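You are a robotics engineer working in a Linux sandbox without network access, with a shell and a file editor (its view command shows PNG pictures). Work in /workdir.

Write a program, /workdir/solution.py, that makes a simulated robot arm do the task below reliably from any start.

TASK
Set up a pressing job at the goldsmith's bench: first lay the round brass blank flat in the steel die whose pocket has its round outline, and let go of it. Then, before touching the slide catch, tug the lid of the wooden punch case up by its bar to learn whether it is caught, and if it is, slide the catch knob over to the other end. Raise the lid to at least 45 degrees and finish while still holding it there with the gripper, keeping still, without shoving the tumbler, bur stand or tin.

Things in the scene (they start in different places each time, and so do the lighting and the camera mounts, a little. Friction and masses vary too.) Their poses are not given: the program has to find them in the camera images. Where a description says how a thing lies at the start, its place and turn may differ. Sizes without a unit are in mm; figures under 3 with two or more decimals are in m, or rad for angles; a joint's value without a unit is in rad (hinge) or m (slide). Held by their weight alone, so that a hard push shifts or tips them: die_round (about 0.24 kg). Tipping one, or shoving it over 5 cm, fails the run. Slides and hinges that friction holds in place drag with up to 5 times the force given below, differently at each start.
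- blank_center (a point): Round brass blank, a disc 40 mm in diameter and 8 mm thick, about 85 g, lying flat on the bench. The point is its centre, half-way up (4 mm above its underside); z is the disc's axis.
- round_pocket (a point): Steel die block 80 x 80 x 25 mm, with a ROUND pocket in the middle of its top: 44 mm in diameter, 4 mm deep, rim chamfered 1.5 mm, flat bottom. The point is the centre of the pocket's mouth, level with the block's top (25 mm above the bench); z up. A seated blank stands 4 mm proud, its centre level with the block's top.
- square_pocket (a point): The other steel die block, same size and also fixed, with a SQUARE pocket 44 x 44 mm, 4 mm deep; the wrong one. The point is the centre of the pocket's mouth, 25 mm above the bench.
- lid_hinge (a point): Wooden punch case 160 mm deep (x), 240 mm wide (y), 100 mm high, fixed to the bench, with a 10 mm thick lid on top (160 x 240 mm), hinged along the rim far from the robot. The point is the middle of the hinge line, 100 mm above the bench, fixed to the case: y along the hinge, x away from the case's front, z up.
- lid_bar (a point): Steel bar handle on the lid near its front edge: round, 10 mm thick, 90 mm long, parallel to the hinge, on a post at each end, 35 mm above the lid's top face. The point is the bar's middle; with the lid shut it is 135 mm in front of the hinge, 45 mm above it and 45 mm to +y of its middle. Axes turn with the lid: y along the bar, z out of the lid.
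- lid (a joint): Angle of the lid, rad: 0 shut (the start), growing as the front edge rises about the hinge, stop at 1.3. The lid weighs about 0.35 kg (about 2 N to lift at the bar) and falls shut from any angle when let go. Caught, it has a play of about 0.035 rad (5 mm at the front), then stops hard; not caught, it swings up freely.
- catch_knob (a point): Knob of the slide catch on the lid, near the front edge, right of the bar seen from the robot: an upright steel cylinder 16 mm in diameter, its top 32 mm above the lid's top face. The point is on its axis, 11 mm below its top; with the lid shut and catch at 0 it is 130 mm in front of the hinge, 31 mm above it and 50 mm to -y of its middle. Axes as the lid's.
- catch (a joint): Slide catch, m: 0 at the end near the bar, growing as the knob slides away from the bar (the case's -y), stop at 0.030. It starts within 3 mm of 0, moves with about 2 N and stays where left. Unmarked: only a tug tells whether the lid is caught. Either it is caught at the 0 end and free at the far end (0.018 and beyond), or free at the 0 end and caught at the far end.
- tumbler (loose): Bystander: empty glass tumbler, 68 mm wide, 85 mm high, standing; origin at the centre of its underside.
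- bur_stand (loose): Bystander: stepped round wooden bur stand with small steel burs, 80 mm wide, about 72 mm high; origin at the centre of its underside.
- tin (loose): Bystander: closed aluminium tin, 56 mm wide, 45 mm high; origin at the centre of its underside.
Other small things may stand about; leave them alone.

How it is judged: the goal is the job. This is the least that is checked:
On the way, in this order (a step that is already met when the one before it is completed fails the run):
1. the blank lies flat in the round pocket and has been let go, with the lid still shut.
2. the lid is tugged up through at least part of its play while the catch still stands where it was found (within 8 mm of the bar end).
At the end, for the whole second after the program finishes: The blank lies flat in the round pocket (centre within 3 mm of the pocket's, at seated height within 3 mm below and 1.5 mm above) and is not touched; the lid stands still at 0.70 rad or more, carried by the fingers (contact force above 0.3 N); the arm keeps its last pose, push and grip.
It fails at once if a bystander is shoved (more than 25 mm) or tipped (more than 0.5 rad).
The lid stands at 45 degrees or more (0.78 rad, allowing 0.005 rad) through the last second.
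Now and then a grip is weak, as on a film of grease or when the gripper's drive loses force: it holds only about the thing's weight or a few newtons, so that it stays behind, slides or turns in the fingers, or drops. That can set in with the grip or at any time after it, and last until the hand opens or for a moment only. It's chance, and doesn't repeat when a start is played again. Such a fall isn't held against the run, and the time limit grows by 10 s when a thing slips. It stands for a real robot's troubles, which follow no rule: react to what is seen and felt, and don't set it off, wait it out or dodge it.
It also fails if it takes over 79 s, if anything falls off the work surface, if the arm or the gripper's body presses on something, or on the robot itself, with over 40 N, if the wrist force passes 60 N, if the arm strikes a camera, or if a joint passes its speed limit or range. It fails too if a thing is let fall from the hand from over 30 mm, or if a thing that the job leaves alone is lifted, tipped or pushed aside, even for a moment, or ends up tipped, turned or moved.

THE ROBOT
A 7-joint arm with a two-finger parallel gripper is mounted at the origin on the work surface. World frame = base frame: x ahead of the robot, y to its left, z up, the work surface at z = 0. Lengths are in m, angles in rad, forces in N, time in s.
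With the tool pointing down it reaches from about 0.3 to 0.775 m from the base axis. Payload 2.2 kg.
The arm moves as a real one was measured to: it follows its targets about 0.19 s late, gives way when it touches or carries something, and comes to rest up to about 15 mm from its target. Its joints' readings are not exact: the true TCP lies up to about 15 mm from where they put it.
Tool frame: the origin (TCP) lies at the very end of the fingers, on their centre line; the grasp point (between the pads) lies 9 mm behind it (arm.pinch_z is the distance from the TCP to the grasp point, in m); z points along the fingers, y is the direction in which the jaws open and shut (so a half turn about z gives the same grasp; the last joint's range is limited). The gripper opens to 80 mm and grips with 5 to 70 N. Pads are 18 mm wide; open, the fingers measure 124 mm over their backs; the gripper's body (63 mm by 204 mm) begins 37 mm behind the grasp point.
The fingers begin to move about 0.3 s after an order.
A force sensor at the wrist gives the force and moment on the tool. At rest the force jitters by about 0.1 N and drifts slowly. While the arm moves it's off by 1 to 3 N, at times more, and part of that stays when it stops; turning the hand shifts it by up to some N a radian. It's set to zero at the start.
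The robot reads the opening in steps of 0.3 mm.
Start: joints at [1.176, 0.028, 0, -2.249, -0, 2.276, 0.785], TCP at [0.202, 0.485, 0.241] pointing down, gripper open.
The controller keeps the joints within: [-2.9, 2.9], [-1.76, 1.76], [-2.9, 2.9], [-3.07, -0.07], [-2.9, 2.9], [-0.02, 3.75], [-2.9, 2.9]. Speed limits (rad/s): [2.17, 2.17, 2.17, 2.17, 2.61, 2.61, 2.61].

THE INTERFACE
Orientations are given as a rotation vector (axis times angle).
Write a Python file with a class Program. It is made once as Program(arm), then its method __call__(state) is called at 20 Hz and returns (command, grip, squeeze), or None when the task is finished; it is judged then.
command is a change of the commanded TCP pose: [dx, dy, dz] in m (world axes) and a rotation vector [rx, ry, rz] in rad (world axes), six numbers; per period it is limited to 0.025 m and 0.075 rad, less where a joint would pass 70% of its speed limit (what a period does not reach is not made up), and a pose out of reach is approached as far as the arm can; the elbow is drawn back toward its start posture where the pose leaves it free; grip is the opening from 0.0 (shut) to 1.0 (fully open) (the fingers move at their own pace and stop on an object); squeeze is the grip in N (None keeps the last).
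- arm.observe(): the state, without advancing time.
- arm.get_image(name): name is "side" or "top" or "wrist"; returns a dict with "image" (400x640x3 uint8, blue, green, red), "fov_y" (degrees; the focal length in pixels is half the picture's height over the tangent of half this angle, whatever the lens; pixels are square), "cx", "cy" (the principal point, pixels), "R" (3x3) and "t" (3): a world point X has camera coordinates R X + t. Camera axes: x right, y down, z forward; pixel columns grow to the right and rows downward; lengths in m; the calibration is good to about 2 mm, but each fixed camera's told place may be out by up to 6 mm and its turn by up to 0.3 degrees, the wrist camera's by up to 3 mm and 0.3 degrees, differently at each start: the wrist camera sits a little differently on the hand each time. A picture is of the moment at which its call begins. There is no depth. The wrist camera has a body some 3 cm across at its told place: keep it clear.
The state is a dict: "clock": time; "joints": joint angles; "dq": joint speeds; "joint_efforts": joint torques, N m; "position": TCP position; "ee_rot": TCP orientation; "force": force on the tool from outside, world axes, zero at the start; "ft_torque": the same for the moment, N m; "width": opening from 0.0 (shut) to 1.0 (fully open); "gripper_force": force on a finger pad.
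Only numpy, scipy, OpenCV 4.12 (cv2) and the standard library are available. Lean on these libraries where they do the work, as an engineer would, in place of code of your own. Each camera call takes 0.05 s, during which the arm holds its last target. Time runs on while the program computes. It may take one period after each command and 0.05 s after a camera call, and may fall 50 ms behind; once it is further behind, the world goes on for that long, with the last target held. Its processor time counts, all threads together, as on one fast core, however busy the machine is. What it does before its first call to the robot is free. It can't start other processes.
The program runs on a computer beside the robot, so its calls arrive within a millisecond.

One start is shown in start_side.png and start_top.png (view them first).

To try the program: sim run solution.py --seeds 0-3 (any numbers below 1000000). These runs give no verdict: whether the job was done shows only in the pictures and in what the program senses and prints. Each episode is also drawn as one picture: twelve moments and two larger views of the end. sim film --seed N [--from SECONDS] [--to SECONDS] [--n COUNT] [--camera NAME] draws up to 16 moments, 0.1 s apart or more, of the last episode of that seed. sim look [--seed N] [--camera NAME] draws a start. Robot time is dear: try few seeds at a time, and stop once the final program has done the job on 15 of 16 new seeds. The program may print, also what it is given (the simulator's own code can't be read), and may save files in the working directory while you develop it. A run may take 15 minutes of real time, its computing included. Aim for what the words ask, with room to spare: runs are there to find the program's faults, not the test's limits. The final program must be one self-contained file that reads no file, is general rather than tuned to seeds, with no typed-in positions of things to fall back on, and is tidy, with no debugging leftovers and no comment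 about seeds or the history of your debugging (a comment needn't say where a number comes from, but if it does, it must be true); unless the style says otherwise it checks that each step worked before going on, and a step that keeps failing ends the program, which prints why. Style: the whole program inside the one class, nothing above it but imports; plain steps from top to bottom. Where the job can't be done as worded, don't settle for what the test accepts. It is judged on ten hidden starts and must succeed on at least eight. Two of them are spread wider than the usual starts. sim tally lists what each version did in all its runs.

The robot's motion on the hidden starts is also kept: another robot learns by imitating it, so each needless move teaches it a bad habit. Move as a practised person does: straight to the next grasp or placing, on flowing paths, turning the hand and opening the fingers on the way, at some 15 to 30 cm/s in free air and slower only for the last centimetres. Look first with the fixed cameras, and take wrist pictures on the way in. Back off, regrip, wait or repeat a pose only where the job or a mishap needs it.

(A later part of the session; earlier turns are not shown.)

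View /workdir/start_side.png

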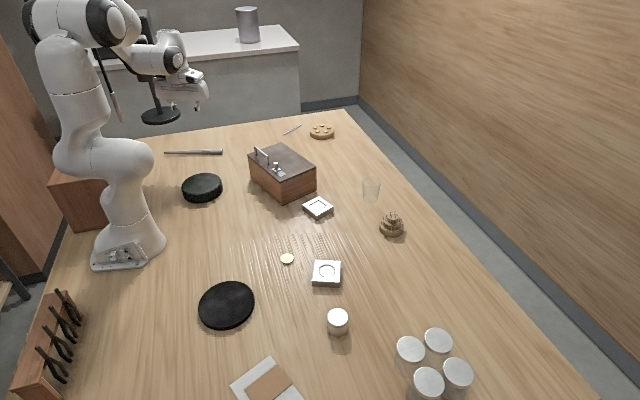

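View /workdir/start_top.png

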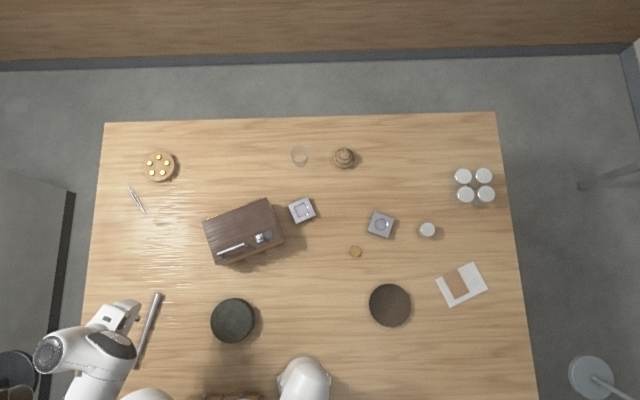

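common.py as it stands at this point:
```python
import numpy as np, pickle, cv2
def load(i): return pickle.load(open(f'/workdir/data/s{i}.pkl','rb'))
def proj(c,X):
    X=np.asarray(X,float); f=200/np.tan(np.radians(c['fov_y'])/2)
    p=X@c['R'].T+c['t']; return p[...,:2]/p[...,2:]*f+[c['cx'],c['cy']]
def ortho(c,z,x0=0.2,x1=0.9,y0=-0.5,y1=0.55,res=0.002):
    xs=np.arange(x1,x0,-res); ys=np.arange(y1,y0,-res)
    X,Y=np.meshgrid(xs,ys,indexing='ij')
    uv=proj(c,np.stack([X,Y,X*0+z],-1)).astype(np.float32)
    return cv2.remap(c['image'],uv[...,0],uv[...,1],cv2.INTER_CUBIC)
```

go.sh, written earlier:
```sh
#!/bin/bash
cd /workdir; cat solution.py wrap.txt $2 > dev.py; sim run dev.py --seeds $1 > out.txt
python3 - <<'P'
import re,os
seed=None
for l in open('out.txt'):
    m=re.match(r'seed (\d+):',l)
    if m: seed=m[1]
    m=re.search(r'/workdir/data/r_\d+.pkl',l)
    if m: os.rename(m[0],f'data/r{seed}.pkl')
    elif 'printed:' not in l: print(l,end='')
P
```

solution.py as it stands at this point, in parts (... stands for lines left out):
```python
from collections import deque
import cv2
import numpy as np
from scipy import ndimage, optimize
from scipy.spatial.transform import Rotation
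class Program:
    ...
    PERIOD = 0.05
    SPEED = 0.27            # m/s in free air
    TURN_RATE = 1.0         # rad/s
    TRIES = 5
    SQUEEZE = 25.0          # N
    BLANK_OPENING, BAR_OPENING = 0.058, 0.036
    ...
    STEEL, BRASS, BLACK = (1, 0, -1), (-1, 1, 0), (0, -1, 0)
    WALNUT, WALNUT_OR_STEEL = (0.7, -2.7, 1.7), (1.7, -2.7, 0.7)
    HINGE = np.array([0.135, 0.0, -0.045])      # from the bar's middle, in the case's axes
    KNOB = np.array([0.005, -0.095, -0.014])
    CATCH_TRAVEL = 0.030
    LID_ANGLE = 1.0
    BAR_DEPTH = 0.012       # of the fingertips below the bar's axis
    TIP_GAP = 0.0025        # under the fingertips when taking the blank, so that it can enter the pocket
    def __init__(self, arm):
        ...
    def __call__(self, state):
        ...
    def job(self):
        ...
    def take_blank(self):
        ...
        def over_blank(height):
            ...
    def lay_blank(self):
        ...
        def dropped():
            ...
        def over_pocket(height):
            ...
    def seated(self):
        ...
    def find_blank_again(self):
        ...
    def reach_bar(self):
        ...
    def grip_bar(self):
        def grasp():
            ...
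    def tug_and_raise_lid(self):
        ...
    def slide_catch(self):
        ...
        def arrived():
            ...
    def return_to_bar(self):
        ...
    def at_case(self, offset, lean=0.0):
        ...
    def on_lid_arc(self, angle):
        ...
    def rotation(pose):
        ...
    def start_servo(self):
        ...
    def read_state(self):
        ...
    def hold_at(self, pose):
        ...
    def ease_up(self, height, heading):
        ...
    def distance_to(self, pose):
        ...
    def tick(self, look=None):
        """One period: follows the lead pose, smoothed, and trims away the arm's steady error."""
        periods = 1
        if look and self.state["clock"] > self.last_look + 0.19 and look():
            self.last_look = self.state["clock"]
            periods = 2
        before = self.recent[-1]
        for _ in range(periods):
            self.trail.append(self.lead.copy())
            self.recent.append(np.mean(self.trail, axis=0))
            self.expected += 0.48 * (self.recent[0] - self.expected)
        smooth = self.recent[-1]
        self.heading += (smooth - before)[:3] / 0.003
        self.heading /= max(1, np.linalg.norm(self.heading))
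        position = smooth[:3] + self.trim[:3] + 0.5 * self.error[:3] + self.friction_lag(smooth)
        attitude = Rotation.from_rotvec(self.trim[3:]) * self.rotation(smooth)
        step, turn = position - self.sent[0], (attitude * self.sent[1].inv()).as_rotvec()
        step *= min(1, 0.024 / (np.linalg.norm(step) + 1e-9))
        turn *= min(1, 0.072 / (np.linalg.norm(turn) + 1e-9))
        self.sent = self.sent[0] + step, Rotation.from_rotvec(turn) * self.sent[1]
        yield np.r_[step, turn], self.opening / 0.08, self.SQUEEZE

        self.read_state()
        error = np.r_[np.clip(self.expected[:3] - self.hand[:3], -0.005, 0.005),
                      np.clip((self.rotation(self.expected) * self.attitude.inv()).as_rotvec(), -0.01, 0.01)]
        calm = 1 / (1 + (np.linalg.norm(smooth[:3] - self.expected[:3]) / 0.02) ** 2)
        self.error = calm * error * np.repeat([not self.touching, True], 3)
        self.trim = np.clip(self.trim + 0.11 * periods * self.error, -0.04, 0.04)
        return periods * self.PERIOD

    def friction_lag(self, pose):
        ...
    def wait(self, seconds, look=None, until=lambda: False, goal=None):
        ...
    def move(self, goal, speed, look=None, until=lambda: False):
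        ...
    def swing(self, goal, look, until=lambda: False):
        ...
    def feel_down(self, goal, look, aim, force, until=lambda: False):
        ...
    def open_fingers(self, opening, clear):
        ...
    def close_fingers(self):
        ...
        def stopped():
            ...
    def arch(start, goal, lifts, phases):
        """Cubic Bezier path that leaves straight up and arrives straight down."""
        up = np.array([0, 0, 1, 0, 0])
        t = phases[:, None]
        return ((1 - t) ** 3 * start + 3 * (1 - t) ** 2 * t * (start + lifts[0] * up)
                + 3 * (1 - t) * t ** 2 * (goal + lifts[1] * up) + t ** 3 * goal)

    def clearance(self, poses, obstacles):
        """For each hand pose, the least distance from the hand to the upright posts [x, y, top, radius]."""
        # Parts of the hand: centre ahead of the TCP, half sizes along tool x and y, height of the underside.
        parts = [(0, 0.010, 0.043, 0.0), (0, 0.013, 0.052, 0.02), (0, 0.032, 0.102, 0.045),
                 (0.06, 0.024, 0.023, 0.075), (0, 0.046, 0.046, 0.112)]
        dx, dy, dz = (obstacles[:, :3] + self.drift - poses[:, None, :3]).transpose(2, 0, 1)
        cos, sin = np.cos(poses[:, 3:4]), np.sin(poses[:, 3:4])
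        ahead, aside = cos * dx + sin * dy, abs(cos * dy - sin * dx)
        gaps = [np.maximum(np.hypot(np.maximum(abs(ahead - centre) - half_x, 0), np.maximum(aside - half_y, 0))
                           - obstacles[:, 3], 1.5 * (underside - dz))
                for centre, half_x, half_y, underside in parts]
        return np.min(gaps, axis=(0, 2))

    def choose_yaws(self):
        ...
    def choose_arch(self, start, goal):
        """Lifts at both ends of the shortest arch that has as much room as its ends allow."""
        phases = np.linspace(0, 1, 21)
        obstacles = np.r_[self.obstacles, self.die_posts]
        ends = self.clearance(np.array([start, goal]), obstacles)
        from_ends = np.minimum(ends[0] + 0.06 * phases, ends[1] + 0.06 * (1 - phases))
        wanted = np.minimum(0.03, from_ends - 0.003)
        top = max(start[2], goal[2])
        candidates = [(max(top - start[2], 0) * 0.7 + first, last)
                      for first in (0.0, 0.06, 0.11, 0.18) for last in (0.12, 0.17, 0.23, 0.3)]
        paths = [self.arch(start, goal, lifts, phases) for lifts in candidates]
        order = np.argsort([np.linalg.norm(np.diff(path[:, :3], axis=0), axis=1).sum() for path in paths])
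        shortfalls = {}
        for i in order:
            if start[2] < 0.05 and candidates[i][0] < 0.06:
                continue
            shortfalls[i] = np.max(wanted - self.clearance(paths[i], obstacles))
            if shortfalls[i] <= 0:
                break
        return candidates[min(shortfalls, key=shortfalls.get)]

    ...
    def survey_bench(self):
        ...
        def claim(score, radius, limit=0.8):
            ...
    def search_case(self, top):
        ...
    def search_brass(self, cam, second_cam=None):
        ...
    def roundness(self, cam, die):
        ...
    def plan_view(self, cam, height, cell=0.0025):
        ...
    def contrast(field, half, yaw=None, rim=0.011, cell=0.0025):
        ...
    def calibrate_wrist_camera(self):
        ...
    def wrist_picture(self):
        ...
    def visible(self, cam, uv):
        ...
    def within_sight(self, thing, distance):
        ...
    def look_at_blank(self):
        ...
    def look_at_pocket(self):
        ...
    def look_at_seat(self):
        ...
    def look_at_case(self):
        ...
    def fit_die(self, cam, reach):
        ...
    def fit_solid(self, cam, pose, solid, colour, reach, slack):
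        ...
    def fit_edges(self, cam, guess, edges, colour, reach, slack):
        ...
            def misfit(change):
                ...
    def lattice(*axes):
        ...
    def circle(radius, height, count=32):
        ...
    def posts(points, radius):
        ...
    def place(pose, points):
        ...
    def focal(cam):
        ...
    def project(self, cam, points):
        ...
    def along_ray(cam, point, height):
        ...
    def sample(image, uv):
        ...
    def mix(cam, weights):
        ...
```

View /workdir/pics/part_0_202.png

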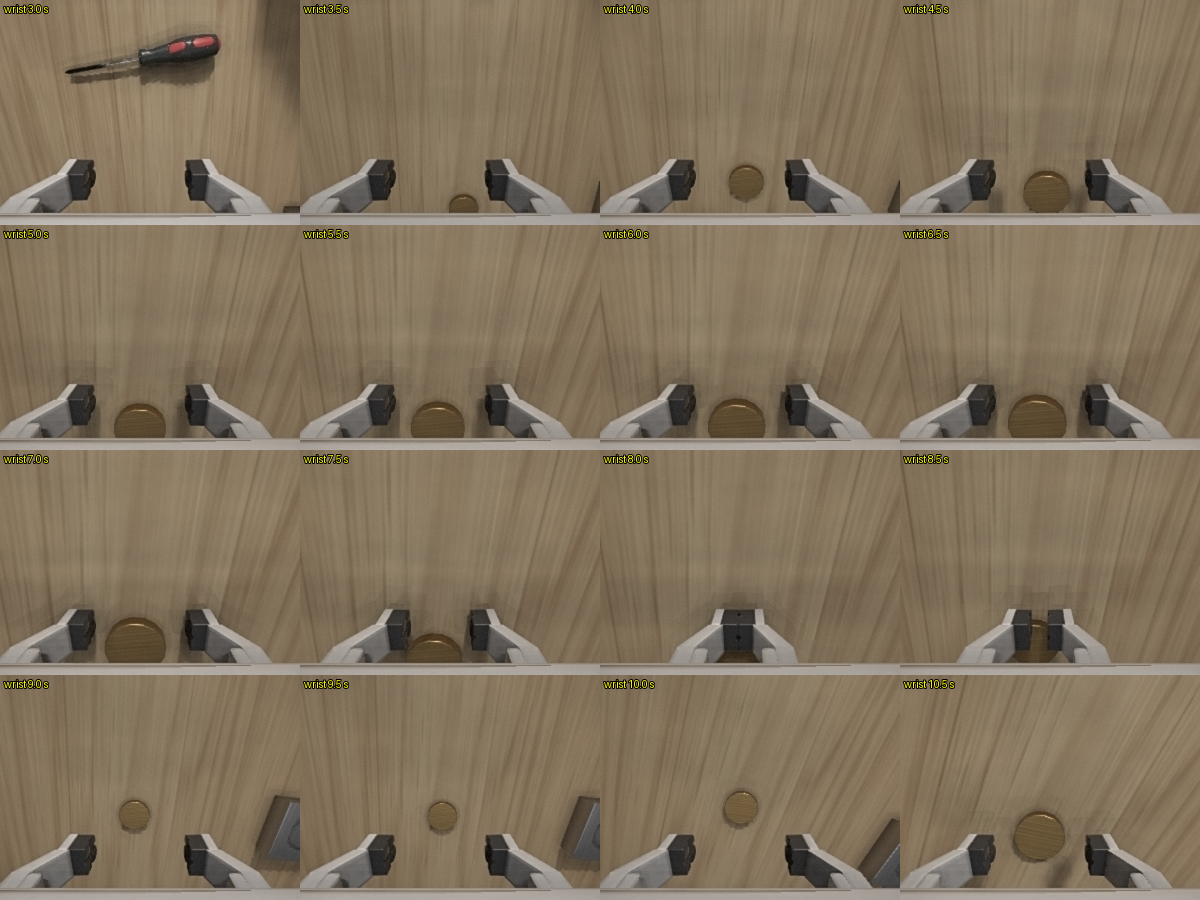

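```bash
cd /workdir && echo "Program.TRIES=2" > two.txt && ./go.sh 202 two.txt; cat show.py; python3 show.py 202 3.4 8 2; python3 - <<'P'
import pickle,numpy as np
np.set_printoptions(precision=1,suppress=True,linewidth=220,floatmode='fixed')
L,F,P=pickle.load(open('data/r202.pkl','rb'))
for f in F:
    if f['colour']==(-1,1,0): print(round(f['t'],2),f['pose'][:3]*1000,None if f['r'] is None else f['r'][:3]*1000,f['hand'][:3]*1000)
P
```

```text
seed 202: ran (16.56 s, 0.26 s of it while the program computed)
  peaks (forces smoothed over 0.04 s; joint_speed as a share of its limit): {'wrist_N': 15.21, 'joint_speed': 0.7}
    Blank: missed by the fingers.
    Blank: missed by the fingers.
    Stopped at 15.1 s: the blank could not be seated: missed by the fingers
    seat []
seed 202 drawn, picture: /workdir/pics/film_99_202.png
1 run
from common import *; import sys
np.set_printoptions(precision=1,suppress=True,linewidth=220,floatmode='fixed')
L,F,P=pickle.load(open(f'data/r{sys.argv[1]}.pkl','rb')); a,b,k=map(float,sys.argv[2:5])
ev=[(l['clock'],f"{l['ph'][:26]:26} {l['hand'][:3]*1000} lead-h{(l['lead']-l['hand'])[:3]*1000} exp-h{(l['exp']-l['hand'])[:3]*1000} trim{l['trim'][:3]*1000} F{l['force']} w{l['width']*80:.1f} g{l['gripper_force']:.0f}") for l in L[::int(k)]]
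for f in F:
    n={(1,0,-1):'die',(-1,1,0):'blank'}.get(f['colour'],'case')
    ev.append((f['t'],f"    FIT {n} "+('None' if f['r'] is None else f"{f['r'][:3]*1000} {np.degrees(f['r'][3:])}")+f" at {f['hand'][:3]*1000}"))
for t,s in sorted(ev,key=lambda e:e[0]):
    if a<=t<=b: print(f'{t:5.2f}',s)
 3.41 take_blank/swing           [ 326.5 -166.5  101.5] lead-h[  23.4 -102.7  -48.8] exp-h[ 10.6 -37.5  -9.8] trim[-1.7  0.5  0.7] F[-0.5 -0.2 -0.3] w58.1 g0
 3.51 take_blank/swing           [ 332.3 -174.8   99.8] lead-h[  19.2 -102.4  -57.3] exp-h[  9.0 -50.2 -18.3] trim[-1.5  0.4  0.5] F[-0.9  0.1  0.5] w58.1 g0
 3.61 take_blank/swing           [ 339.8 -184.4   98.5] lead-h[ 12.5 -97.1 -65.9] exp-h[  6.4 -66.0 -32.6] trim[-1.3  0.1  0.2] F[-0.2  0.3  0.9] w58.1 g0
 3.61     FIT blank [ 355.0 -288.2    4.6] [0.0 0.0 0.0] at [ 339.8 -184.4   98.5]
 3.76 take_blank/feel_down       [ 346.7 -203.7   89.9] lead-h[  8.3 -84.5 -67.4] exp-h[  2.0 -59.3 -34.2] trim[-1.2 -0.4 -0.3] F[-0.2  0.1  0.5] w58.1 g0
 3.81     FIT blank [ 354.5 -287.9    4.3] [0.0 0.0 0.0] at [ 346.9 -209.3   85.1]
 3.91 take_blank/feel_down       [ 346.4 -220.1   73.9] lead-h[  8.1 -67.8 -59.0] exp-h[  5.0 -55.7 -32.3] trim[-0.7 -1.1 -1.0] F[-0.1 -0.1 -0.1] w58.1 g0
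 4.01 take_blank/feel_down       [ 344.9 -228.5   63.2] lead-h[  9.6 -59.4 -51.7] exp-h[  8.5 -54.8 -33.5] trim[-0.1 -1.7 -1.6] F[-0.9 -0.8  0.0] w58.1 g0
 4.01     FIT blank [ 354.3 -287.1    4.8] [0.0 0.0 0.0] at [ 344.9 -228.5   63.2]
 4.16 take_blank/feel_down       [ 345.2 -236.5   48.9] lead-h[  9.1 -50.6 -41.3] exp-h[  8.9 -49.5 -25.7] trim[ 1.0 -2.9 -2.8] F[-0.7 -0.8 -0.2] w58.1 g0
 4.21     FIT blank [ 354.3 -286.5    5.7] [0.0 0.0 0.0] at [ 345.7 -238.1   45.1]
 4.31 take_blank/feel_down       [ 347.0 -240.2   38.0] lead-h[  7.3 -46.3 -33.3] exp-h[  7.6 -47.4 -22.3] trim[ 2.4 -4.3 -4.2] F[-0.4  0.3  0.0] w58.1 g0
 4.41 take_blank/feel_down       [ 347.4 -241.0   32.4] lead-h[  6.9 -45.5 -27.7] exp-h[  7.0 -46.4 -22.0] trim[ 3.4 -5.3 -5.2] F[-0.5  0.0 -0.1] w58.1 g0
 4.41     FIT blank [ 354.4 -286.1    6.4] [0.0 0.0 0.0] at [ 347.4 -241.0   32.4]
 4.56 take_blank/feel_down       [ 348.5 -241.6   25.8] lead-h[  5.9 -44.5 -20.5] exp-h[  5.8 -45.6 -17.8] trim[ 5.0 -6.9 -6.8] F[-0.4  0.2  0.2] w58.1 g0
 4.61     FIT blank [ 354.5 -285.9    6.8] [0.0 0.0 0.0] at [ 348.8 -241.9   24.2]
 4.71 take_blank/feel_down       [ 350.1 -242.5   21.5] lead-h[  4.4 -43.4 -15.7] exp-h[  4.2 -44.2 -15.7] trim[ 6.5 -8.5 -8.4] F[-0.2 -0.2 -0.2] w58.1 g0
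 4.81 take_blank/feel_down       [ 351.0 -243.2   19.6] lead-h[  3.5 -42.7 -13.8] exp-h[  3.3 -43.2 -14.4] trim[ 7.3 -9.6 -9.5] F[-0.2  0.2  0.1] w58.1 g0
 4.81     FIT blank [ 354.6 -286.2    6.5] [0.0 0.0 0.0] at [ 351.0 -243.2   19.6]
 4.96 take_blank/feel_down       [ 352.4 -244.2   17.7] lead-h[  2.2 -41.9 -12.2] exp-h[  2.0 -42.0 -12.4] trim[  8.0 -11.2 -11.1] F[-0.3  0.1 -0.1] w58.1 g0
 5.01     FIT blank [ 354.5 -286.3    6.4] [0.0 0.0 0.0] at [ 352.5 -244.5   17.4]
 5.11 take_blank/feel_down       [ 352.8 -245.2   16.5] lead-h[  1.7 -41.0 -11.1] exp-h[  1.6 -40.8 -10.9] trim[  8.5 -12.9 -12.8] F[-0.1  0.1 -0.3] w58.1 g0
 5.21 take_blank/feel_down       [ 352.8 -246.0   15.8] lead-h[  1.7 -40.2 -10.4] exp-h[  1.7 -40.0 -10.1] trim[  8.9 -14.0 -13.9] F[-0.5  0.2  0.0] w58.1 g0
 5.21     FIT blank [ 354.5 -286.4    6.2] [0.0 0.0 0.0] at [ 352.8 -246.0   15.8]
 5.36 take_blank/feel_down       [ 353.1 -247.9   14.6] lead-h[  1.4 -38.5  -9.4] exp-h[  1.4 -38.2  -9.0] trim[  9.4 -15.6 -15.5] F[-0.3  0.4  0.2] w58.1 g0
 5.41     FIT blank [ 354.5 -286.4    6.2] [0.0 0.0 0.0] at [ 353.2 -248.6   14.2]
 5.51 take_blank/feel_down       [ 353.6 -250.2   13.2] lead-h[  0.8 -36.2  -8.0] exp-h[  0.9 -36.0  -7.7] trim[  9.7 -17.3 -17.2] F[-0.1  0.5 -0.0] w58.1 g0
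 5.61 take_blank/feel_down       [ 353.7 -251.8   12.0] lead-h[  0.7 -34.7  -6.9] exp-h[  0.8 -34.6  -6.7] trim[  9.9 -18.4 -18.3] F[-0.4  0.4  0.3] w58.1 g0
 5.61     FIT blank [ 354.4 -285.9    6.7] [0.0 0.0 0.0] at [ 353.7 -251.8   12.0]
 5.76 take_blank/feel_down       [ 353.8 -254.0   10.1] lead-h[  0.6 -32.0  -4.4] exp-h[  0.7 -32.4  -4.9] trim[ 10.1 -20.0 -19.9] F[-0.4  0.4 -0.0] w58.1 g0
 5.81     FIT blank [ 354.3 -285.9    6.7] [0.0 0.0 0.0] at [ 353.8 -254.6    9.6]
 5.91 take_blank/feel_down       [ 353.9 -255.8    8.4] lead-h[  0.4 -30.1  -2.7] exp-h[  0.6 -30.5  -3.1] trim[ 10.3 -21.7 -21.1] F[-0.2  0.1 -0.0] w58.1 g0
 6.01 take_blank/feel_down       [ 353.7 -256.7    7.5] lead-h[  0.6 -29.1  -1.7] exp-h[  0.7 -29.4  -2.0] trim[ 10.5 -22.8 -21.6] F[-0.3 -0.0 -0.2] w58.1 g0
 6.01     FIT blank [ 354.2 -285.8    6.8] [0.0 0.0 0.0] at [ 353.7 -256.7    7.5]
 6.16 take_blank/feel_down       [ 353.5 -258.0    6.9] lead-h[  0.8 -27.8  -1.2] exp-h[  0.9 -28.0  -1.3] trim[ 10.8 -24.4 -22.1] F[-0.2  0.1 -0.0] w58.1 g0
 6.21     FIT blank [ 354.2 -285.7    6.9] [0.0 0.0 0.0] at [ 353.4 -258.4    6.8]
 6.31 take_blank/feel_down       [ 353.4 -259.3    6.6] lead-h[  0.8 -26.4  -4.4] exp-h[  0.9 -26.6  -0.9] trim[ 11.1 -26.1 -22.5] F[ 0.0  0.3 -0.5] w58.1 g0
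 6.41 take_blank/feel_down       [ 353.5 -260.2    6.4] lead-h[  0.7 -25.5  -6.7] exp-h[  0.8 -25.7  -0.9] trim[ 11.3 -27.2 -22.6] F[-0.2 -0.2 -0.3] w58.1 g0
 6.51 take_blank/feel_down       [ 354.1 -261.2    6.2] lead-h[  0.1 -24.5  -8.9] exp-h[  0.2 -24.6  -1.4] trim[ 11.4 -28.3 -22.8] F[-0.3  0.3 -0.2] w58.1 g0
 6.61 take_blank/feel_down       [ 354.7 -262.5    5.6] lead-h[ -0.5 -23.2 -10.7] exp-h[ -0.5 -23.3  -2.1] trim[ 11.3 -29.3 -23.1] F[-0.5  0.0 -0.2] w58.1 g0
 6.71 take_blank/feel_down       [ 354.9 -263.9    4.2] lead-h[ -0.7 -21.7 -11.6] exp-h[ -0.7 -21.8  -2.6] trim[ 11.2 -30.4 -23.4] F[-0.2  0.1  0.1] w58.1 g0
 6.81 take_blank/wait            [ 354.9 -264.7    3.1] lead-h[-0.0  0.0  2.5] exp-h[-0.0  0.0  2.5] trim[ 11.1 -30.9 -23.3] F[-2.8  4.1 11.4] w58.1 g6
 6.91 take_blank/close_fingers/w [ 354.8 -263.9    3.3] lead-h[ 0.1 -0.8  2.4] exp-h[ 0.1 -0.8  2.4] trim[ 11.1 -31.0 -22.8] F[-0.4 -1.1  0.8] w58.1 g0
 7.01 take_blank/close_fingers/w [ 354.3 -257.3    3.5] lead-h[ 0.6 -7.4  2.2] exp-h[ 0.6 -7.4  2.2] trim[ 11.2 -31.9 -22.3] F[-0.3 -0.1 -0.3] w58.1 g0
 7.11 take_blank/close_fingers/w [ 354.6 -250.0    4.2] lead-h[  0.3 -14.7   1.4] exp-h[  0.3 -14.7   1.4] trim[ 11.3 -33.0 -21.9] F[-0.3  0.8  0.2] w58.1 g0
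 7.21 take_blank/close_fingers/w [ 355.1 -247.3    5.4] lead-h[ -0.2 -17.3   0.2] exp-h[ -0.2 -17.3   0.2] trim[ 11.3 -34.1 -21.8] F[0.2 0.3 0.2] w55.8 g0
 7.31 take_blank/close_fingers/w [ 355.3 -247.7    6.4] lead-h[ -0.4 -17.0  -0.7] exp-h[ -0.4 -17.0  -0.7] trim[ 11.2 -35.2 -21.9] F[-0.0  0.2  0.1] w47.3 g0
 7.41 take_blank/close_fingers/w [ 355.1 -248.9    6.6] lead-h[ -0.2 -15.8  -1.0] exp-h[ -0.2 -15.8  -1.0] trim[ 11.1 -36.3 -22.1] F[-0.0  0.0 -0.2] w37.5 g0
 7.51 take_blank/close_fingers/w [ 354.5 -250.3    6.3] lead-h[  0.4 -14.4  -0.7] exp-h[  0.4 -14.4  -0.7] trim[ 11.2 -37.4 -22.3] F[ 0.1  0.4 -0.1] w27.7 g0
 7.61 take_blank/close_fingers/w [ 353.8 -251.6    6.0] lead-h[  1.1 -13.0  -0.4] exp-h[  1.1 -13.0  -0.4] trim[ 11.4 -38.5 -22.4] F[-0.4  0.2 -0.4] w17.6 g0
 7.71 take_blank/close_fingers/w [ 353.2 -252.7    5.7] lead-h[  1.7 -11.9  -0.1] exp-h[  1.7 -11.9  -0.1] trim[ 11.7 -39.6 -22.4] F[-0.2  0.1 -0.2] w7.5 g0
 7.81 take_blank/close_fingers/w [ 352.9 -253.5    5.5] lead-h[  2.0 -11.2   0.1] exp-h[  2.0 -11.2   0.1] trim[ 12.2 -40.0 -22.4] F[-0.5 -0.1 -0.3] w1.0 g0
 7.91 take_blank/close_fingers/w [ 352.8 -254.0    5.6] lead-h[  2.1 -10.6   0.1] exp-h[  2.1 -10.6   0.1] trim[ 12.6 -40.0 -22.4] F[-0.3 -0.0 -0.1] w0.5 g0
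3.61 [ 352.5 -282.5    4.0] [ 355.0 -288.2    4.6] [ 339.8 -184.4   98.5]
3.81 [ 355.0 -288.2    4.6] [ 354.5 -287.9    4.3] [ 346.9 -209.3   85.1]
4.01 [ 354.5 -287.9    4.3] [ 354.3 -287.1    4.8] [ 344.9 -228.5   63.2]
4.21 [ 354.3 -287.1    4.8] [ 354.3 -286.5    5.7] [ 345.7 -238.1   45.1]
4.41 [ 354.3 -286.5    5.7] [ 354.4 -286.1    6.4] [ 347.4 -241.0   32.4]
4.61 [ 354.4 -286.1    6.4] [ 354.5 -285.9    6.8] [ 348.8 -241.9   24.2]
4.81 [ 354.5 -285.9    6.8] [ 354.6 -286.2    6.5] [ 351.0 -243.2   19.6]
5.01 [ 354.6 -286.2    6.5] [ 354.5 -286.3    6.4] [ 352.5 -244.5   17.4]
5.21 [ 354.5 -286.3    6.4] [ 354.5 -286.4    6.2] [ 352.8 -246.0   15.8]
5.41 [ 354.5 -286.4    6.2] [ 354.5 -286.4    6.2] [ 353.2 -248.6   14.2]
5.61 [ 354.5 -286.4    6.2] [ 354.4 -285.9    6.7] [ 353.7 -251.8   12.0]
5.81 [ 354.4 -285.9    6.7] [ 354.3 -285.9    6.7] [ 353.8 -254.6    9.6]
6.01 [ 354.3 -285.9    6.7] [ 354.2 -285.8    6.8] [ 353.7 -256.7    7.5]
6.21 [ 354.2 -285.8    6.8] [ 354.2 -285.7    6.9] [ 353.4 -258.4    6.8]
9.16 [ 352.5 -287.5    4.0] [ 352.7 -286.2    9.5] [ 353.0 -246.5  121.8]
9.16 [ 352.7 -286.2    9.5] [ 352.7 -286.3    9.2] [ 353.0 -246.5  121.8]
9.36 [ 352.7 -286.3    9.2] [ 352.7 -286.3    9.2] [ 350.5 -246.1  120.3]
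9.56 [ 352.7 -286.3    9.2] [ 352.7 -286.3    9.2] [ 352.8 -247.1  121.2]
9.76 [ 352.7 -286.3    9.2] [ 352.3 -286.1    9.5] [ 353.3 -259.4  114.0]
9.96 [ 352.3 -286.1    9.5] [ 352.3 -285.8    8.3] [ 350.4 -270.8   89.6]
10.16 [ 352.3 -285.8    8.3] [ 353.0 -285.8    7.0] [ 349.3 -273.9   56.8]
10.36 [ 353.0 -285.8    7.0] [ 353.4 -285.8    6.4] [ 350.4 -274.1   33.1]
10.56 [ 353.4 -285.8    6.4] [ 353.4 -285.7    6.3] [ 352.3 -275.4   21.9]
10.76 [ 353.4 -285.7    6.3] [ 353.4 -285.6    6.3] [ 353.5 -276.5   16.2]
10.96 [ 353.4 -285.6    6.3] [ 353.5 -285.6    6.2] [ 353.3 -276.6   10.4]
15.06 [ 357.5 -277.5    4.0] [ 356.4 -276.9   10.4] [ 351.3 -261.3  121.8]
```

```bash
cd /workdir && python3 - <<'P'
import pickle,numpy as np
np.set_printoptions(precision=2,suppress=True,linewidth=220,floatmode='fixed')
lim=np.array([2.17]*4+[2.61]*3)
L,F,P=pickle.load(open('data/r202.pkl','rb'))
for l in L[:85:3]: print(round(l['clock'],2),l['dq']/lim,l['joints'][[0,2,6]],(l['exp']-l['hand'])[:4]*1000//1,l['lead'][:4])
for sd in [114,137,108,139,132,105,122]+list(range(7,20)):
    L,F,P=pickle.load(open(f'data/r{sd}.pkl','rb'))
    dq=np.array([abs(l['dq'])/lim for l in L]); e=[np.linalg.norm((l['exp']-l['hand'])[:3])*1000*(not l['ph'].startswith(('tug','slide'))) for l in L]
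    i=np.argmax(e); j=dq.max(1).argmax()
    print(sd,dq.max(0),L[j]['ph'],'err',round(e[i]),L[i]['ph'],'trim',abs(np.array([l['trim'][:3] for l in L])).max(0)*1000//1)
# kinematics check
from scipy.spatial.transform import Rotation as Ro
def fk(q):
    T=np.eye(4)
    for a,d,al,th in zip([0,0,0,.0825,-.0825,0,.088],[.333,0,.316,0,.384,0,0],np.array([0,-1,1,1,-1,1,1])*np.pi/2,q):
        A=np.eye(4); A[:3,:3]=Ro.from_euler('XZ',[al,th]).as_matrix(); A[:3,3]=Ro.from_euler('x',al).apply([a,0,d]); T=T@A
    return T
for l in L[::100]:
    T=fk(l['joints']); print(T[:3,:3].T@(l['position']-T[:3,3])*1000)
P
```

```text
0.0 [ 0.00 -0.00  0.00 -0.00  0.00 -0.00 -0.00] [ 1.18 -0.00  0.79] [0.00 0.00 0.00 0.00] [0.21 0.47 0.24 1.18]
0.56 [-0.00 -0.00 -0.00 -0.00  0.00 -0.00  0.00] [ 1.18 -0.00  0.79] [ 0.00 -1.00 -1.00  0.00] [0.21 0.43 0.23 1.21]
0.71 [-0.01 -0.04 -0.03 -0.08 -0.00 -0.00 -0.05] [ 1.17 -0.01  0.78] [ 0.00 -6.00  0.00  8.00] [0.22 0.39 0.23 1.24]
0.86 [-0.05 -0.13 -0.06 -0.20 -0.00  0.02 -0.13] [ 1.16 -0.02  0.75] [  0.00 -12.00   1.00  13.00] [0.23 0.35 0.22 1.26]
1.01 [-0.08 -0.21 -0.09 -0.29 -0.01  0.06 -0.19] [ 1.14 -0.04  0.68] [ -2.00 -16.00   1.00  19.00] [0.24 0.31 0.22 1.29]
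1.16 [-0.10 -0.24 -0.10 -0.31 -0.04  0.06 -0.19] [ 1.11 -0.08  0.61] [ -5.00 -15.00   1.00  23.00] [0.24 0.27 0.21 1.31]
1.31 [-0.11 -0.24 -0.11 -0.30 -0.06  0.05 -0.19] [ 1.08 -0.11  0.53] [ -5.00 -13.00   0.00  24.00] [0.25 0.24 0.20 1.34]
1.46 [-0.14 -0.23 -0.11 -0.27 -0.08  0.04 -0.20] [ 1.04 -0.14  0.45] [ -5.00 -12.00   0.00  24.00] [0.26 0.20 0.20 1.37]
1.61 [-0.17 -0.21 -0.13 -0.24 -0.11  0.02 -0.22] [ 0.99 -0.18  0.37] [ -4.00 -11.00   0.00  24.00] [0.27 0.16 0.19 1.39]
1.76 [-0.19 -0.19 -0.16 -0.20 -0.14  0.02 -0.23] [ 0.93 -0.23  0.29] [ -4.00 -10.00  -1.00  23.00] [0.27 0.12 0.18 1.42]
1.91 [-0.22 -0.16 -0.19 -0.17 -0.16  0.02 -0.24] [ 0.86 -0.29  0.19] [-4.00 -9.00 -1.00 23.00] [0.28 0.08 0.17 1.44]
2.06 [-0.24 -0.12 -0.21 -0.13 -0.18  0.02 -0.26] [ 0.79 -0.35  0.09] [-4.00 -8.00 -1.00 22.00] [0.29 0.04 0.17 1.47]
2.21 [-0.25 -0.06 -0.23 -0.09 -0.19  0.04 -0.28] [ 0.71 -0.42 -0.01] [-4.00 -8.00 -2.00 21.00] [0.30 0.00 0.16 1.50]
2.36 [-0.24  0.00 -0.25 -0.04 -0.18  0.06 -0.30] [ 0.63 -0.50 -0.13] [-3.00 -8.00 -3.00 20.00] [ 0.30 -0.04  0.15  1.52]
2.51 [-0.21  0.03 -0.27 -0.00 -0.16  0.07 -0.31] [ 0.55 -0.58 -0.24] [-2.00 -9.00 -5.00 19.00] [ 0.31 -0.08  0.14  1.55]
2.66 [-0.16  0.10 -0.29  0.02 -0.11  0.12 -0.32] [ 0.49 -0.67 -0.37] [  0.00 -11.00  -6.00  18.00] [ 0.32 -0.11  0.13  1.57]
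2.81 [-0.06  0.19 -0.32  0.09 -0.04  0.13 -0.34] [ 0.46 -0.77 -0.50] [  3.00 -15.00  -7.00  18.00] [ 0.33 -0.15  0.11  1.60]
2.96 [ 0.02  0.25 -0.36  0.14 -0.00  0.16 -0.37] [ 0.45 -0.88 -0.64] [  3.00 -16.00  -7.00  18.00] [ 0.33 -0.19  0.10  1.62]
3.11 [ 0.22  0.31 -0.46  0.15  0.29  0.17 -0.53] [ 0.49 -1.01 -0.80] [  4.00 -14.00  -7.00  18.00] [ 0.34 -0.22  0.08  1.65]
3.26 [ 0.46  0.35 -0.49  0.13  0.60  0.11 -0.63] [ 0.61 -1.18 -1.04] [  8.00 -20.00  -5.00  25.00] [ 0.35 -0.25  0.07  1.66]
3.41 [ 0.18  0.35 -0.02  0.11  0.69  0.03 -0.55] [ 0.72 -1.26 -1.27] [ 10.00 -38.00 -10.00  36.00] [ 0.35 -0.27  0.05  1.68]
3.56 [-0.22  0.37  0.36  0.15  0.69  0.00 -0.57] [ 0.72 -1.21 -1.49] [  7.00 -56.00 -24.00  43.00] [ 0.35 -0.28  0.04  1.68]
3.76 [-0.42  0.31  0.42  0.15  0.35  0.00 -0.34] [ 0.54 -1.00 -1.74] [  1.00 -60.00 -35.00  36.00] [ 0.36 -0.29  0.02  1.68]
3.96 [-0.34  0.21  0.31  0.11  0.16  0.01 -0.18] [ 0.36 -0.83 -1.89] [  6.00 -55.00 -32.00  32.00] [ 0.35 -0.29  0.01  1.68]
4.16 [-0.22  0.13  0.22  0.08  0.07  0.03 -0.07] [ 0.23 -0.70 -1.96] [  8.00 -50.00 -26.00  28.00] [ 0.35 -0.29  0.01  1.68]
4.36 [-0.15  0.07  0.16  0.03  0.03  0.04 -0.03] [ 0.14 -0.61 -1.99] [  7.00 -47.00 -22.00  23.00] [ 0.35 -0.29  0.00  1.68]
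4.56 [-0.12  0.03  0.12  0.02  0.00  0.04 -0.01] [ 0.07 -0.54 -2.00] [  5.00 -46.00 -18.00  19.00] [ 0.35 -0.29  0.01  1.68]
4.76 [-0.10  0.02  0.09  0.02  0.00  0.03 -0.01] [ 0.02 -0.49 -2.01] [  3.00 -44.00 -15.00  16.00] [ 0.35 -0.29  0.01  1.68]
4.96 [-0.08  0.00  0.07  0.01  0.00  0.02 -0.01] [-0.02 -0.45 -2.01] [  2.00 -42.00 -13.00  18.00] [ 0.35 -0.29  0.01  1.68]
114 [0.36 0.36 0.22 0.36 0.44 0.28 0.49] take_blank/swing err 30 take_blank/swing trim [5.00 2.00 3.00]
137 [0.27 0.32 0.16 0.35 0.30 0.29 0.38] lay_blank/swing err 29 take_blank/swing trim [6.00 2.00 3.00]
108 [0.23 0.29 0.11 0.39 0.14 0.29 0.48] lay_blank/swing err 28 take_blank/swing trim [6.00 3.00 3.00]
139 [0.20 0.29 0.10 0.34 0.14 0.29 0.41] lay_blank/swing err 28 take_blank/swing trim [4.00 1.00 3.00]
132 [0.20 0.31 0.14 0.40 0.23 0.28 0.29] lay_blank/swing err 30 take_blank/swing trim [4.00 2.00 3.00]
105 [0.45 0.41 0.33 0.57 0.61 0.41 0.68] take_blank/swing err 34 take_blank/swing trim [5.00 6.00 2.00]
122 [0.33 0.32 0.19 0.42 0.28 0.31 0.56] take_blank/swing err 30 take_blank/swing trim [12.00  3.00  7.00]
7 [0.26 0.30 0.14 0.34 0.23 0.28 0.25] tug_and_raise_lid/wait err 22 take_blank/swing trim [4.00 2.00 3.00]
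8 [0.44 0.42 0.33 0.39 0.63 0.29 0.68] take_blank/swing err 29 take_blank/swing trim [5.00 5.00 2.00]
9 [0.29 0.27 0.14 0.35 0.19 0.28 0.39] take_blank/swing err 25 take_blank/swing trim [3.00 2.00 4.00]
10 [0.31 0.33 0.24 0.45 0.42 0.30 0.58] take_blank/swing err 27 take_blank/swing trim [4.00 2.00 4.00]
11 [0.29 0.27 0.13 0.46 0.18 0.35 0.35] grip_bar/move err 26 grip_bar/move trim [5.00 2.00 3.00]
12 [0.27 0.29 0.14 0.41 0.19 0.34 0.38] grip_bar/move err 27 take_blank/swing trim [6.00 2.00 4.00]
13 [0.31 0.28 0.15 0.38 0.20 0.31 0.44] take_blank/swing err 26 take_blank/swing trim [10.00  3.00  5.00]
14 [0.37 0.35 0.22 0.31 0.36 0.26 0.57] take_blank/swing err 28 find_blank_again/wait trim [8.00 2.00 5.00]
15 [0.38 0.39 0.29 0.35 0.58 0.28 0.60] take_blank/swing err 29 take_blank/swing trim [10.00  3.00  8.00]
16 [0.26 0.32 0.15 0.61 0.29 0.42 0.30] grip_bar/move err 29 grip_bar/move trim [8.00 3.00 5.00]
17 [0.35 0.37 0.34 0.39 0.67 0.30 0.55] take_blank/swing err 36 take_blank/swing trim [ 7.00 13.00 11.00]
18 [0.31 0.29 0.15 0.35 0.24 0.27 0.39] take_blank/swing err 26 take_blank/swing trim [8.00 1.00 4.00]
19 [0.30 0.29 0.14 0.36 0.22 0.27 0.36] take_blank/swing err 25 take_blank/swing trim [6.00 2.00 2.00]
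[ -0.00  -0.00 219.20]
[  0.00  -0.00 219.20]
[  0.00  -0.00 219.20]
[  0.00  -0.00 219.20]
[ -0.00  -0.00 219.20]
```

```bash
cd /workdir && cat > ik.py <<'P'
import pickle,numpy as np
from scipy.spatial.transform import Rotation as Ro
lim=np.array([2.17]*4+[2.61]*3); q0=np.array([1.176,.028,0,-2.249,0,2.276,.785])
DH=list(zip([0,0,0,.0825,-.0825,0,.088],[.333,0,.316,0,.384,0,0],np.array([0,-1,1,1,-1,1,1])*np.pi/2))
def fk(q):
    T=np.eye(4); Z=[];O=[]
    for (a,d,al),th in zip(DH,q):
        c,s,ca,sa=np.cos(th),np.sin(th),np.cos(al),np.sin(al)
        T=T@np.array([[c,-s,0,a],[s*ca,c*ca,-sa,-sa*d],[s*sa,c*sa,ca,ca*d],[0,0,0,1]]); Z.append(T[:3,2]);O.append(T[:3,3])
    p=T[:3,3]+.2192*T[:3,2]; Z=np.array(Z)
    return p,T[:3,:3]@Ro.from_euler('z',-np.pi/4).as_matrix(),np.r_[np.cross(Z,p-np.array(O)).T,Z.T]
def follow(poses,k,q=q0):
    Q=[q]
    for p,R in poses:
        for it in range(3):
            a,b,J=fk(q); e=np.r_[p-a,Ro.from_matrix(R@b.T).as_rotvec()]; Ji=np.linalg.pinv(J)
            q=q+Ji@e+(it==0)*k*(np.eye(7)-Ji@J)@(q0-q)
        Q.append(q)
    return np.array(Q)
if __name__=='__main__':
    np.set_printoptions(precision=2,suppress=True,linewidth=220,floatmode='fixed')
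    for sd in(202,17,114):
        L=pickle.load(open(f'data/r{sd}.pkl','rb'))[0]; t=np.array([l['clock'] for l in L]); q=np.array([l['joints'] for l in L])
        T=np.arange(.5,9,.05); q=np.array([np.interp(T,t,c) for c in q.T]).T
        for k in(0,.02,.05,.1,.15,.2,.3): 
            Q=follow([fk(x)[:2] for x in q],k)[1:]; print(sd,k,abs(Q-q).max(0),abs(np.diff(Q,axis=0)).max(0)/.05/lim)
P
python3 ik.py
```

```text
202 0 [2.19 0.99 2.43 0.06 1.60 0.14 1.17] [0.89 0.32 0.99 0.31 0.51 0.16 0.53]
202 0.02 [1.67 1.30 1.96 0.12 1.94 0.54 1.37] [0.78 0.28 0.89 0.31 0.51 0.16 0.52]
202 0.05 [1.66 1.35 1.94 0.12 2.06 0.56 1.42] [0.67 0.34 0.78 0.31 0.58 0.16 0.52]
202 0.1 [1.66 1.36 1.94 0.12 2.09 0.56 1.43] [0.60 0.42 0.69 0.31 0.67 0.21 0.53]
202 0.15 [1.66 1.36 1.94 0.12 2.09 0.56 1.43] [0.61 0.46 0.70 0.31 0.71 0.25 0.53]
202 0.2 [1.66 1.36 1.94 0.12 2.09 0.56 1.43] [0.62 0.47 0.70 0.31 0.72 0.25 0.53]
202 0.3 [1.66 1.36 1.94 0.12 2.09 0.56 1.43] [0.64 0.46 0.72 0.31 0.71 0.25 0.52]
17 0 [0.59 0.16 0.58 0.06 0.59 0.14 0.38] [0.43 0.55 0.47 0.39 1.09 0.22 0.82]
17 0.02 [0.23 0.04 0.23 0.02 0.21 0.04 0.13] [0.42 0.50 0.46 0.39 0.98 0.25 0.75]
17 0.05 [0.18 0.02 0.17 0.01 0.15 0.02 0.09] [0.46 0.46 0.48 0.39 0.90 0.26 0.70]
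17 0.1 [0.18 0.02 0.15 0.02 0.26 0.04 0.19] [0.52 0.44 0.53 0.39 0.85 0.27 0.66]
17 0.15 [0.22 0.03 0.18 0.02 0.32 0.04 0.23] [0.56 0.43 0.57 0.39 0.83 0.27 0.65]
17 0.2 [0.24 0.03 0.19 0.03 0.34 0.04 0.25] [0.60 0.42 0.61 0.39 0.82 0.28 0.64]
17 0.3 [0.25 0.03 0.20 0.03 0.36 0.05 0.27] [0.66 0.42 0.65 0.39 0.80 0.28 0.62]
114 0 [0.66 0.14 0.63 0.05 0.65 0.13 0.45] [0.44 0.54 0.34 0.29 0.81 0.11 0.74]
114 0.02 [0.30 0.06 0.29 0.02 0.17 0.05 0.12] [0.49 0.52 0.36 0.29 0.78 0.15 0.72]
114 0.05 [0.27 0.04 0.27 0.01 0.13 0.02 0.09] [0.55 0.49 0.42 0.28 0.75 0.16 0.70]
114 0.1 [0.24 0.03 0.24 0.01 0.25 0.03 0.18] [0.62 0.47 0.49 0.28 0.70 0.17 0.67]
114 0.15 [0.22 0.03 0.22 0.02 0.28 0.03 0.20] [0.68 0.46 0.54 0.28 0.67 0.17 0.65]
114 0.2 [0.23 0.03 0.21 0.02 0.30 0.03 0.21] [0.71 0.45 0.57 0.28 0.65 0.17 0.63]
114 0.3 [0.24 0.03 0.21 0.02 0.31 0.04 0.22] [0.74 0.43 0.59 0.28 0.63 0.17 0.62]
```

```bash
cd /workdir && cat > t26.py <<'P'
from ik import *; from solution import Program as P
from common import load
from multiprocessing import Pool
np.set_printoptions(precision=2,suppress=True,linewidth=220,floatmode='fixed')
def path(mode,start,goal,lifts,ph):
    X=P.arch(start,goal,lifts,ph)
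    if mode:
        s=3*ph**2-2*ph**3; r0,r1=np.hypot(*start[:2]),np.hypot(*goal[:2]); r=np.hypot(X[:,0],X[:,1])
        want=r0+(r1-r0)*s**mode[1]
        X[:,:2]*=((r+mode[0]*np.maximum(want-r,0))/r)[:,None]
    return X
def run(a):
    mode,r,az,yaw=a; p0=fk(q0)[0]
    start=np.r_[p0,1.176,0]; goal=np.r_[r*np.cos(az),r*np.sin(az),.025,yaw,0]; ph=np.linspace(0,1,80)
    X=path(mode,start,goal,(0,.17),ph); legs=np.linalg.norm(np.diff(X[:,:3],axis=0),axis=1)
    sp=np.minimum(.27,.09+1.8*(legs.sum()-legs.cumsum())); tt=np.r_[0,np.maximum(legs/sp,abs(np.diff(X[:,3]))).cumsum()]
    Y=path(mode,start,goal,(0,.17),np.interp(np.arange(-.4,tt[-1]+.4,.05),tt,ph)); Y=np.array([Y[i:i+8].mean(0) for i in range(len(Y)-8)])
    Q=follow([(y[:3],P.rotation(y).as_matrix()) for y in Y],.07); sh=abs(np.diff(Q,axis=0)).max(0)/.05/lim
    return sh.max(),sh.argmax()+1,abs(Q[:,2]).max(),tt[-1],abs(Q[:,6]).max()
G=[(r,az,1.4) for r in(.33,.38,.45,.55) for az in(-.2,-.5,-.75,-1.)]
for mode in(None,(.6,1),(1,1),(1,2)):
    R=np.array(Pool().map(run,[(mode,)+g for g in G])); print(mode)
    for i in range(4): print(G[4*i][0],*[R[4*i:4*i+4,k] for k in range(5)])
P
OMP_NUM_THREADS=1 python3 t26.py; python3 - <<'P'
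from common import *
from solution import Program
class A:
    def __init__(s,d): s.d=d
    def get_image(s,n): return s.d[n]
B=[]
for i in list(range(24))+list(range(100,140)):
    d=load(i); p=Program(A(d)); p.state=d['st']; p.start_servo(); p.survey_bench(); B.append([f(x) for x in(p.blank,p.die,p.case) for f in(lambda v:np.hypot(*v[:2]),lambda v:np.arctan2(v[1],v[0]))])
print(np.percentile(B,[0,10,50,90,100],axis=0).round(2))
P
```

```text
None
0.33 [2.02 3.68 5.58 3.15] [5.00 5.00 1.00 1.00] [0.95 1.22 2.44 2.31] [2.62 2.91 3.13 3.31] [1.29 1.65 1.11 1.23]
0.38 [1.11 2.24 3.99 1.76] [5.00 5.00 1.00 3.00] [0.89 1.21 2.22 2.18] [2.69 3.02 3.26 3.46] [1.19 1.56 1.16 1.12]
0.45 [0.62 1.34 5.13 1.46] [7.00 5.00 1.00 3.00] [0.78 1.11 2.16 2.14] [2.82 3.19 3.45 3.67] [1.10 1.46 1.16 1.09]
0.55 [0.41 0.65 2.55 1.23] [7.00 7.00 5.00 3.00] [0.64 0.95 1.37 2.13] [3.03 3.44 3.74 3.99] [1.01 1.36 1.65 1.06]
(0.6, 1)
0.33 [1.59 3.08 4.98 1.88] [5.00 5.00 3.00 3.00] [0.90 1.20 2.29 2.23] [2.66 3.01 3.28 3.54] [1.27 1.67 1.07 1.11]
0.38 [0.69 1.30 8.68 1.44] [5.00 5.00 1.00 3.00] [0.79 1.08 1.60 2.17] [2.75 3.13 3.43 3.71] [1.16 1.53 1.71 1.11]
0.45 [0.42 0.54 0.85 1.39] [7.00 7.00 7.00 3.00] [0.63 0.86 1.14 2.15] [2.89 3.31 3.64 3.95] [1.07 1.42 1.71 1.16]
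0.55 [0.31 0.37 0.45 0.62] [1.00 1.00 1.00 1.00] [0.48 0.64 0.83 1.13] [3.12 3.59 3.96 4.30] [0.98 1.32 1.61 1.89]
(1, 1)
0.33 [1.18 1.86 3.43 1.79] [5.00 5.00 5.00 3.00] [0.85 1.11 1.36 2.24] [2.74 3.16 3.53 3.90] [1.25 1.63 1.94 1.17]
0.38 [0.50 0.60 0.77 2.19] [7.00 7.00 5.00 3.00] [0.70 0.89 1.09 1.45] [2.85 3.31 3.72 4.13] [1.13 1.49 1.78 2.06]
0.45 [0.33 0.36 0.39 0.43] [7.00 1.00 1.00 1.00] [0.53 0.65 0.74 0.84] [3.01 3.53 3.98 4.43] [1.04 1.38 1.66 1.94]
0.55 [0.25 0.27 0.29 0.30] [1.00 1.00 1.00 1.00] [0.38 0.46 0.52 0.59] [3.26 3.84 4.34 4.84] [0.97 1.30 1.57 1.84]
(1, 2)
0.33 [0.87 1.15 2.02 2.52] [5.00 5.00 5.00 3.00] [0.76 0.98 1.23 2.28] [2.90 3.37 3.77 4.19] [1.22 1.59 1.90 1.34]
0.38 [0.42 0.49 0.54 0.61] [3.00 3.00 3.00 3.00] [0.62 0.77 0.90 1.04] [2.97 3.48 3.91 4.35] [1.11 1.46 1.75 2.03]
0.45 [0.31 0.32 0.35 0.38] [7.00 1.00 1.00 1.00] [0.49 0.60 0.68 0.76] [3.07 3.62 4.08 4.55] [1.03 1.37 1.65 1.93]
0.55 [0.26 0.28 0.30 0.31] [1.00 1.00 1.00 1.00] [0.39 0.47 0.54 0.60] [3.23 3.81 4.30 4.80] [0.97 1.30 1.57 1.85]
[[ 0.42 -0.77  0.49 -0.61  0.42  0.18]
 [ 0.44 -0.64  0.54 -0.43  0.46  0.23]
 [ 0.52 -0.39  0.65 -0.26  0.52  0.44]
 [ 0.57 -0.13  0.7  -0.04  0.57  0.6 ]
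 [ 0.64 -0.    0.72  0.03  0.58  0.67]]
```

```bash
cd /workdir && cp solution.py old_sol.py && python3 - <<'P'
s=open('solution.py').read()
a=s.index('        """Cubic Bezier path that leaves'); b=s.index("    def clearance")
s=s[:a]+'''        """Cubic Bezier path that leaves straight up and arrives straight down.

        It curves round the base, since cutting across would take the shoulder through a singular posture.
        """
        start, goal = (np.r_[np.hypot(x, y), np.arctan2(y, x), rest] for x, y, *rest in (start, goal))
        up = np.array([0, 0, 1, 0, 0])
        t = phases[:, None]
        radius, bearing, *rest = ((1 - t) ** 3 * start + 3 * (1 - t) ** 2 * t * (start + lifts[0] * up)
                                  + 3 * (1 - t) * t ** 2 * (goal + lifts[1] * up) + t ** 3 * goal).T
        return np.column_stack([radius * np.cos(bearing), radius * np.sin(bearing), *rest])

'''+s[b:]
s=s.replace('''        from_ends = np.minimum(ends[0] + 0.06 * phases, ends[1] + 0.06 * (1 - phases))
        wanted = np.minimum(0.03, from_ends - 0.003)
''','''        room = np.clip(0.1 * np.linalg.norm(goal[:3] - start[:3]), 0.03, 0.055)
        from_ends = np.minimum(ends[0] + 2 * room * phases, ends[1] + 2 * room * (1 - phases))
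        wanted = np.minimum(room, from_ends - 0.003)
''')
s=s.replace('''        error = np.r_[np.clip(self.expected[:3] - self.hand[:3], -0.005, 0.005),
''','''        lag = self.expected[:3] - self.hand[:3]
        lost = lag - np.clip(lag, -0.015, 0.015)        # the controller drops motion at a joint's speed limit
        error = np.r_[np.clip(lag, -0.005, 0.005) + lost,
''').replace('''        self.error = calm * error * np.repeat([not self.touching, True], 3)
        self.trim = np.clip(self.trim + 0.11 * periods * self.error, -0.04, 0.04)
''','''        free = not self.touching and np.linalg.norm(self.force) < 12
        self.error = calm * error * np.repeat([free, True], 3)
        self.trim = np.clip(self.trim + 0.11 * periods * self.error, -0.08, 0.08)
''')
open('solution.py','w').write(s)
P
cat > t27.py <<'P'
from common import *; from ik import follow,lim
import solution,old_sol
from multiprocessing import Pool
cv2.setNumThreads(1)
np.set_printoptions(precision=2,suppress=True,linewidth=220,floatmode='fixed')
class A:
    def __init__(s,d): s.d=d
    def get_image(s,n): return s.d[n]
def run(i):
  out=[]
  for M in(old_sol,solution):
    d=load(i); p=M.Program(A(d)); p.state=d['st']; p.start_servo(); p.survey_bench(); a,b=p.choose_yaws()
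    P=np.r_[p.blank[:2],0,a,0]; D=np.r_[p.die[:3],b,0]; z=np.array([0,0,1,0,0]); Y=[]; o=[]
    for s,g in((p.lead,P+.025*z),(P+.002*z,D+.029*z),(D+.075*z,p.at_case([0,0,.025]))):
        l=p.choose_arch(s,g); ph=np.linspace(0,1,80); X=p.arch(s,g,l,ph); legs=np.linalg.norm(np.diff(X[:,:3],axis=0),axis=1)
        sp=np.minimum(.27,.09+1.8*(legs.sum()-legs.cumsum())); tt=np.r_[0,np.maximum(legs/sp,abs(np.diff(X[:,3]))).cumsum()]
        Y+=list(p.arch(s,g,l,np.interp(np.arange(-.8,tt[-1]+.8,.05),tt,ph)))
        o+=[legs.sum(),X[:,2].max(),p.clearance(X[16:64],np.r_[p.obstacles,p.die_posts]).min()]
    Y=np.array(Y); Y=np.array([Y[i:i+8].mean(0) for i in range(len(Y)-8)])
    Q=follow([(y[:3],p.rotation(y).as_matrix()) for y in Y],.07); out.append(o+[(abs(np.diff(Q,axis=0)).max(0)/.05/lim).max(),abs(Q[:,6]).max()])
  return out
R=np.array(Pool().map(run,list(range(24))+list(range(100,140))))
np.set_printoptions(precision=3)
for k in(0,1): print(np.percentile(R[:,k],[0,10,50,90,100],axis=0))
P
OMP_NUM_THREADS=1 python3 t27.py
```

```text
[[0.624 0.242 0.018 0.232 0.116 0.021 0.279 0.217 0.038 0.375 0.785]
 [0.705 0.242 0.031 0.256 0.116 0.044 0.344 0.217 0.043 0.427 0.832]
 [0.783 0.242 0.054 0.298 0.116 0.059 0.449 0.217 0.076 0.575 1.372]
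 [0.856 0.242 0.098 0.377 0.154 0.080 0.590 0.217 0.091 1.334 1.829]
 [0.939 0.332 0.121 0.440 0.164 0.111 0.705 0.230 0.096 3.491 2.308]]
[[0.675 0.242 0.030 0.232 0.116 0.018 0.280 0.217 0.039 0.219 0.785]
 [0.781 0.242 0.047 0.256 0.116 0.041 0.347 0.217 0.043 0.275 0.805]
 [0.889 0.253 0.055 0.299 0.116 0.057 0.456 0.217 0.075 0.365 1.351]
 [0.977 0.259 0.068 0.391 0.154 0.080 0.617 0.217 0.091 0.461 1.862]
 [1.076 0.332 0.086 0.450 0.164 0.111 0.745 0.230 0.104 0.513 2.261]]
```

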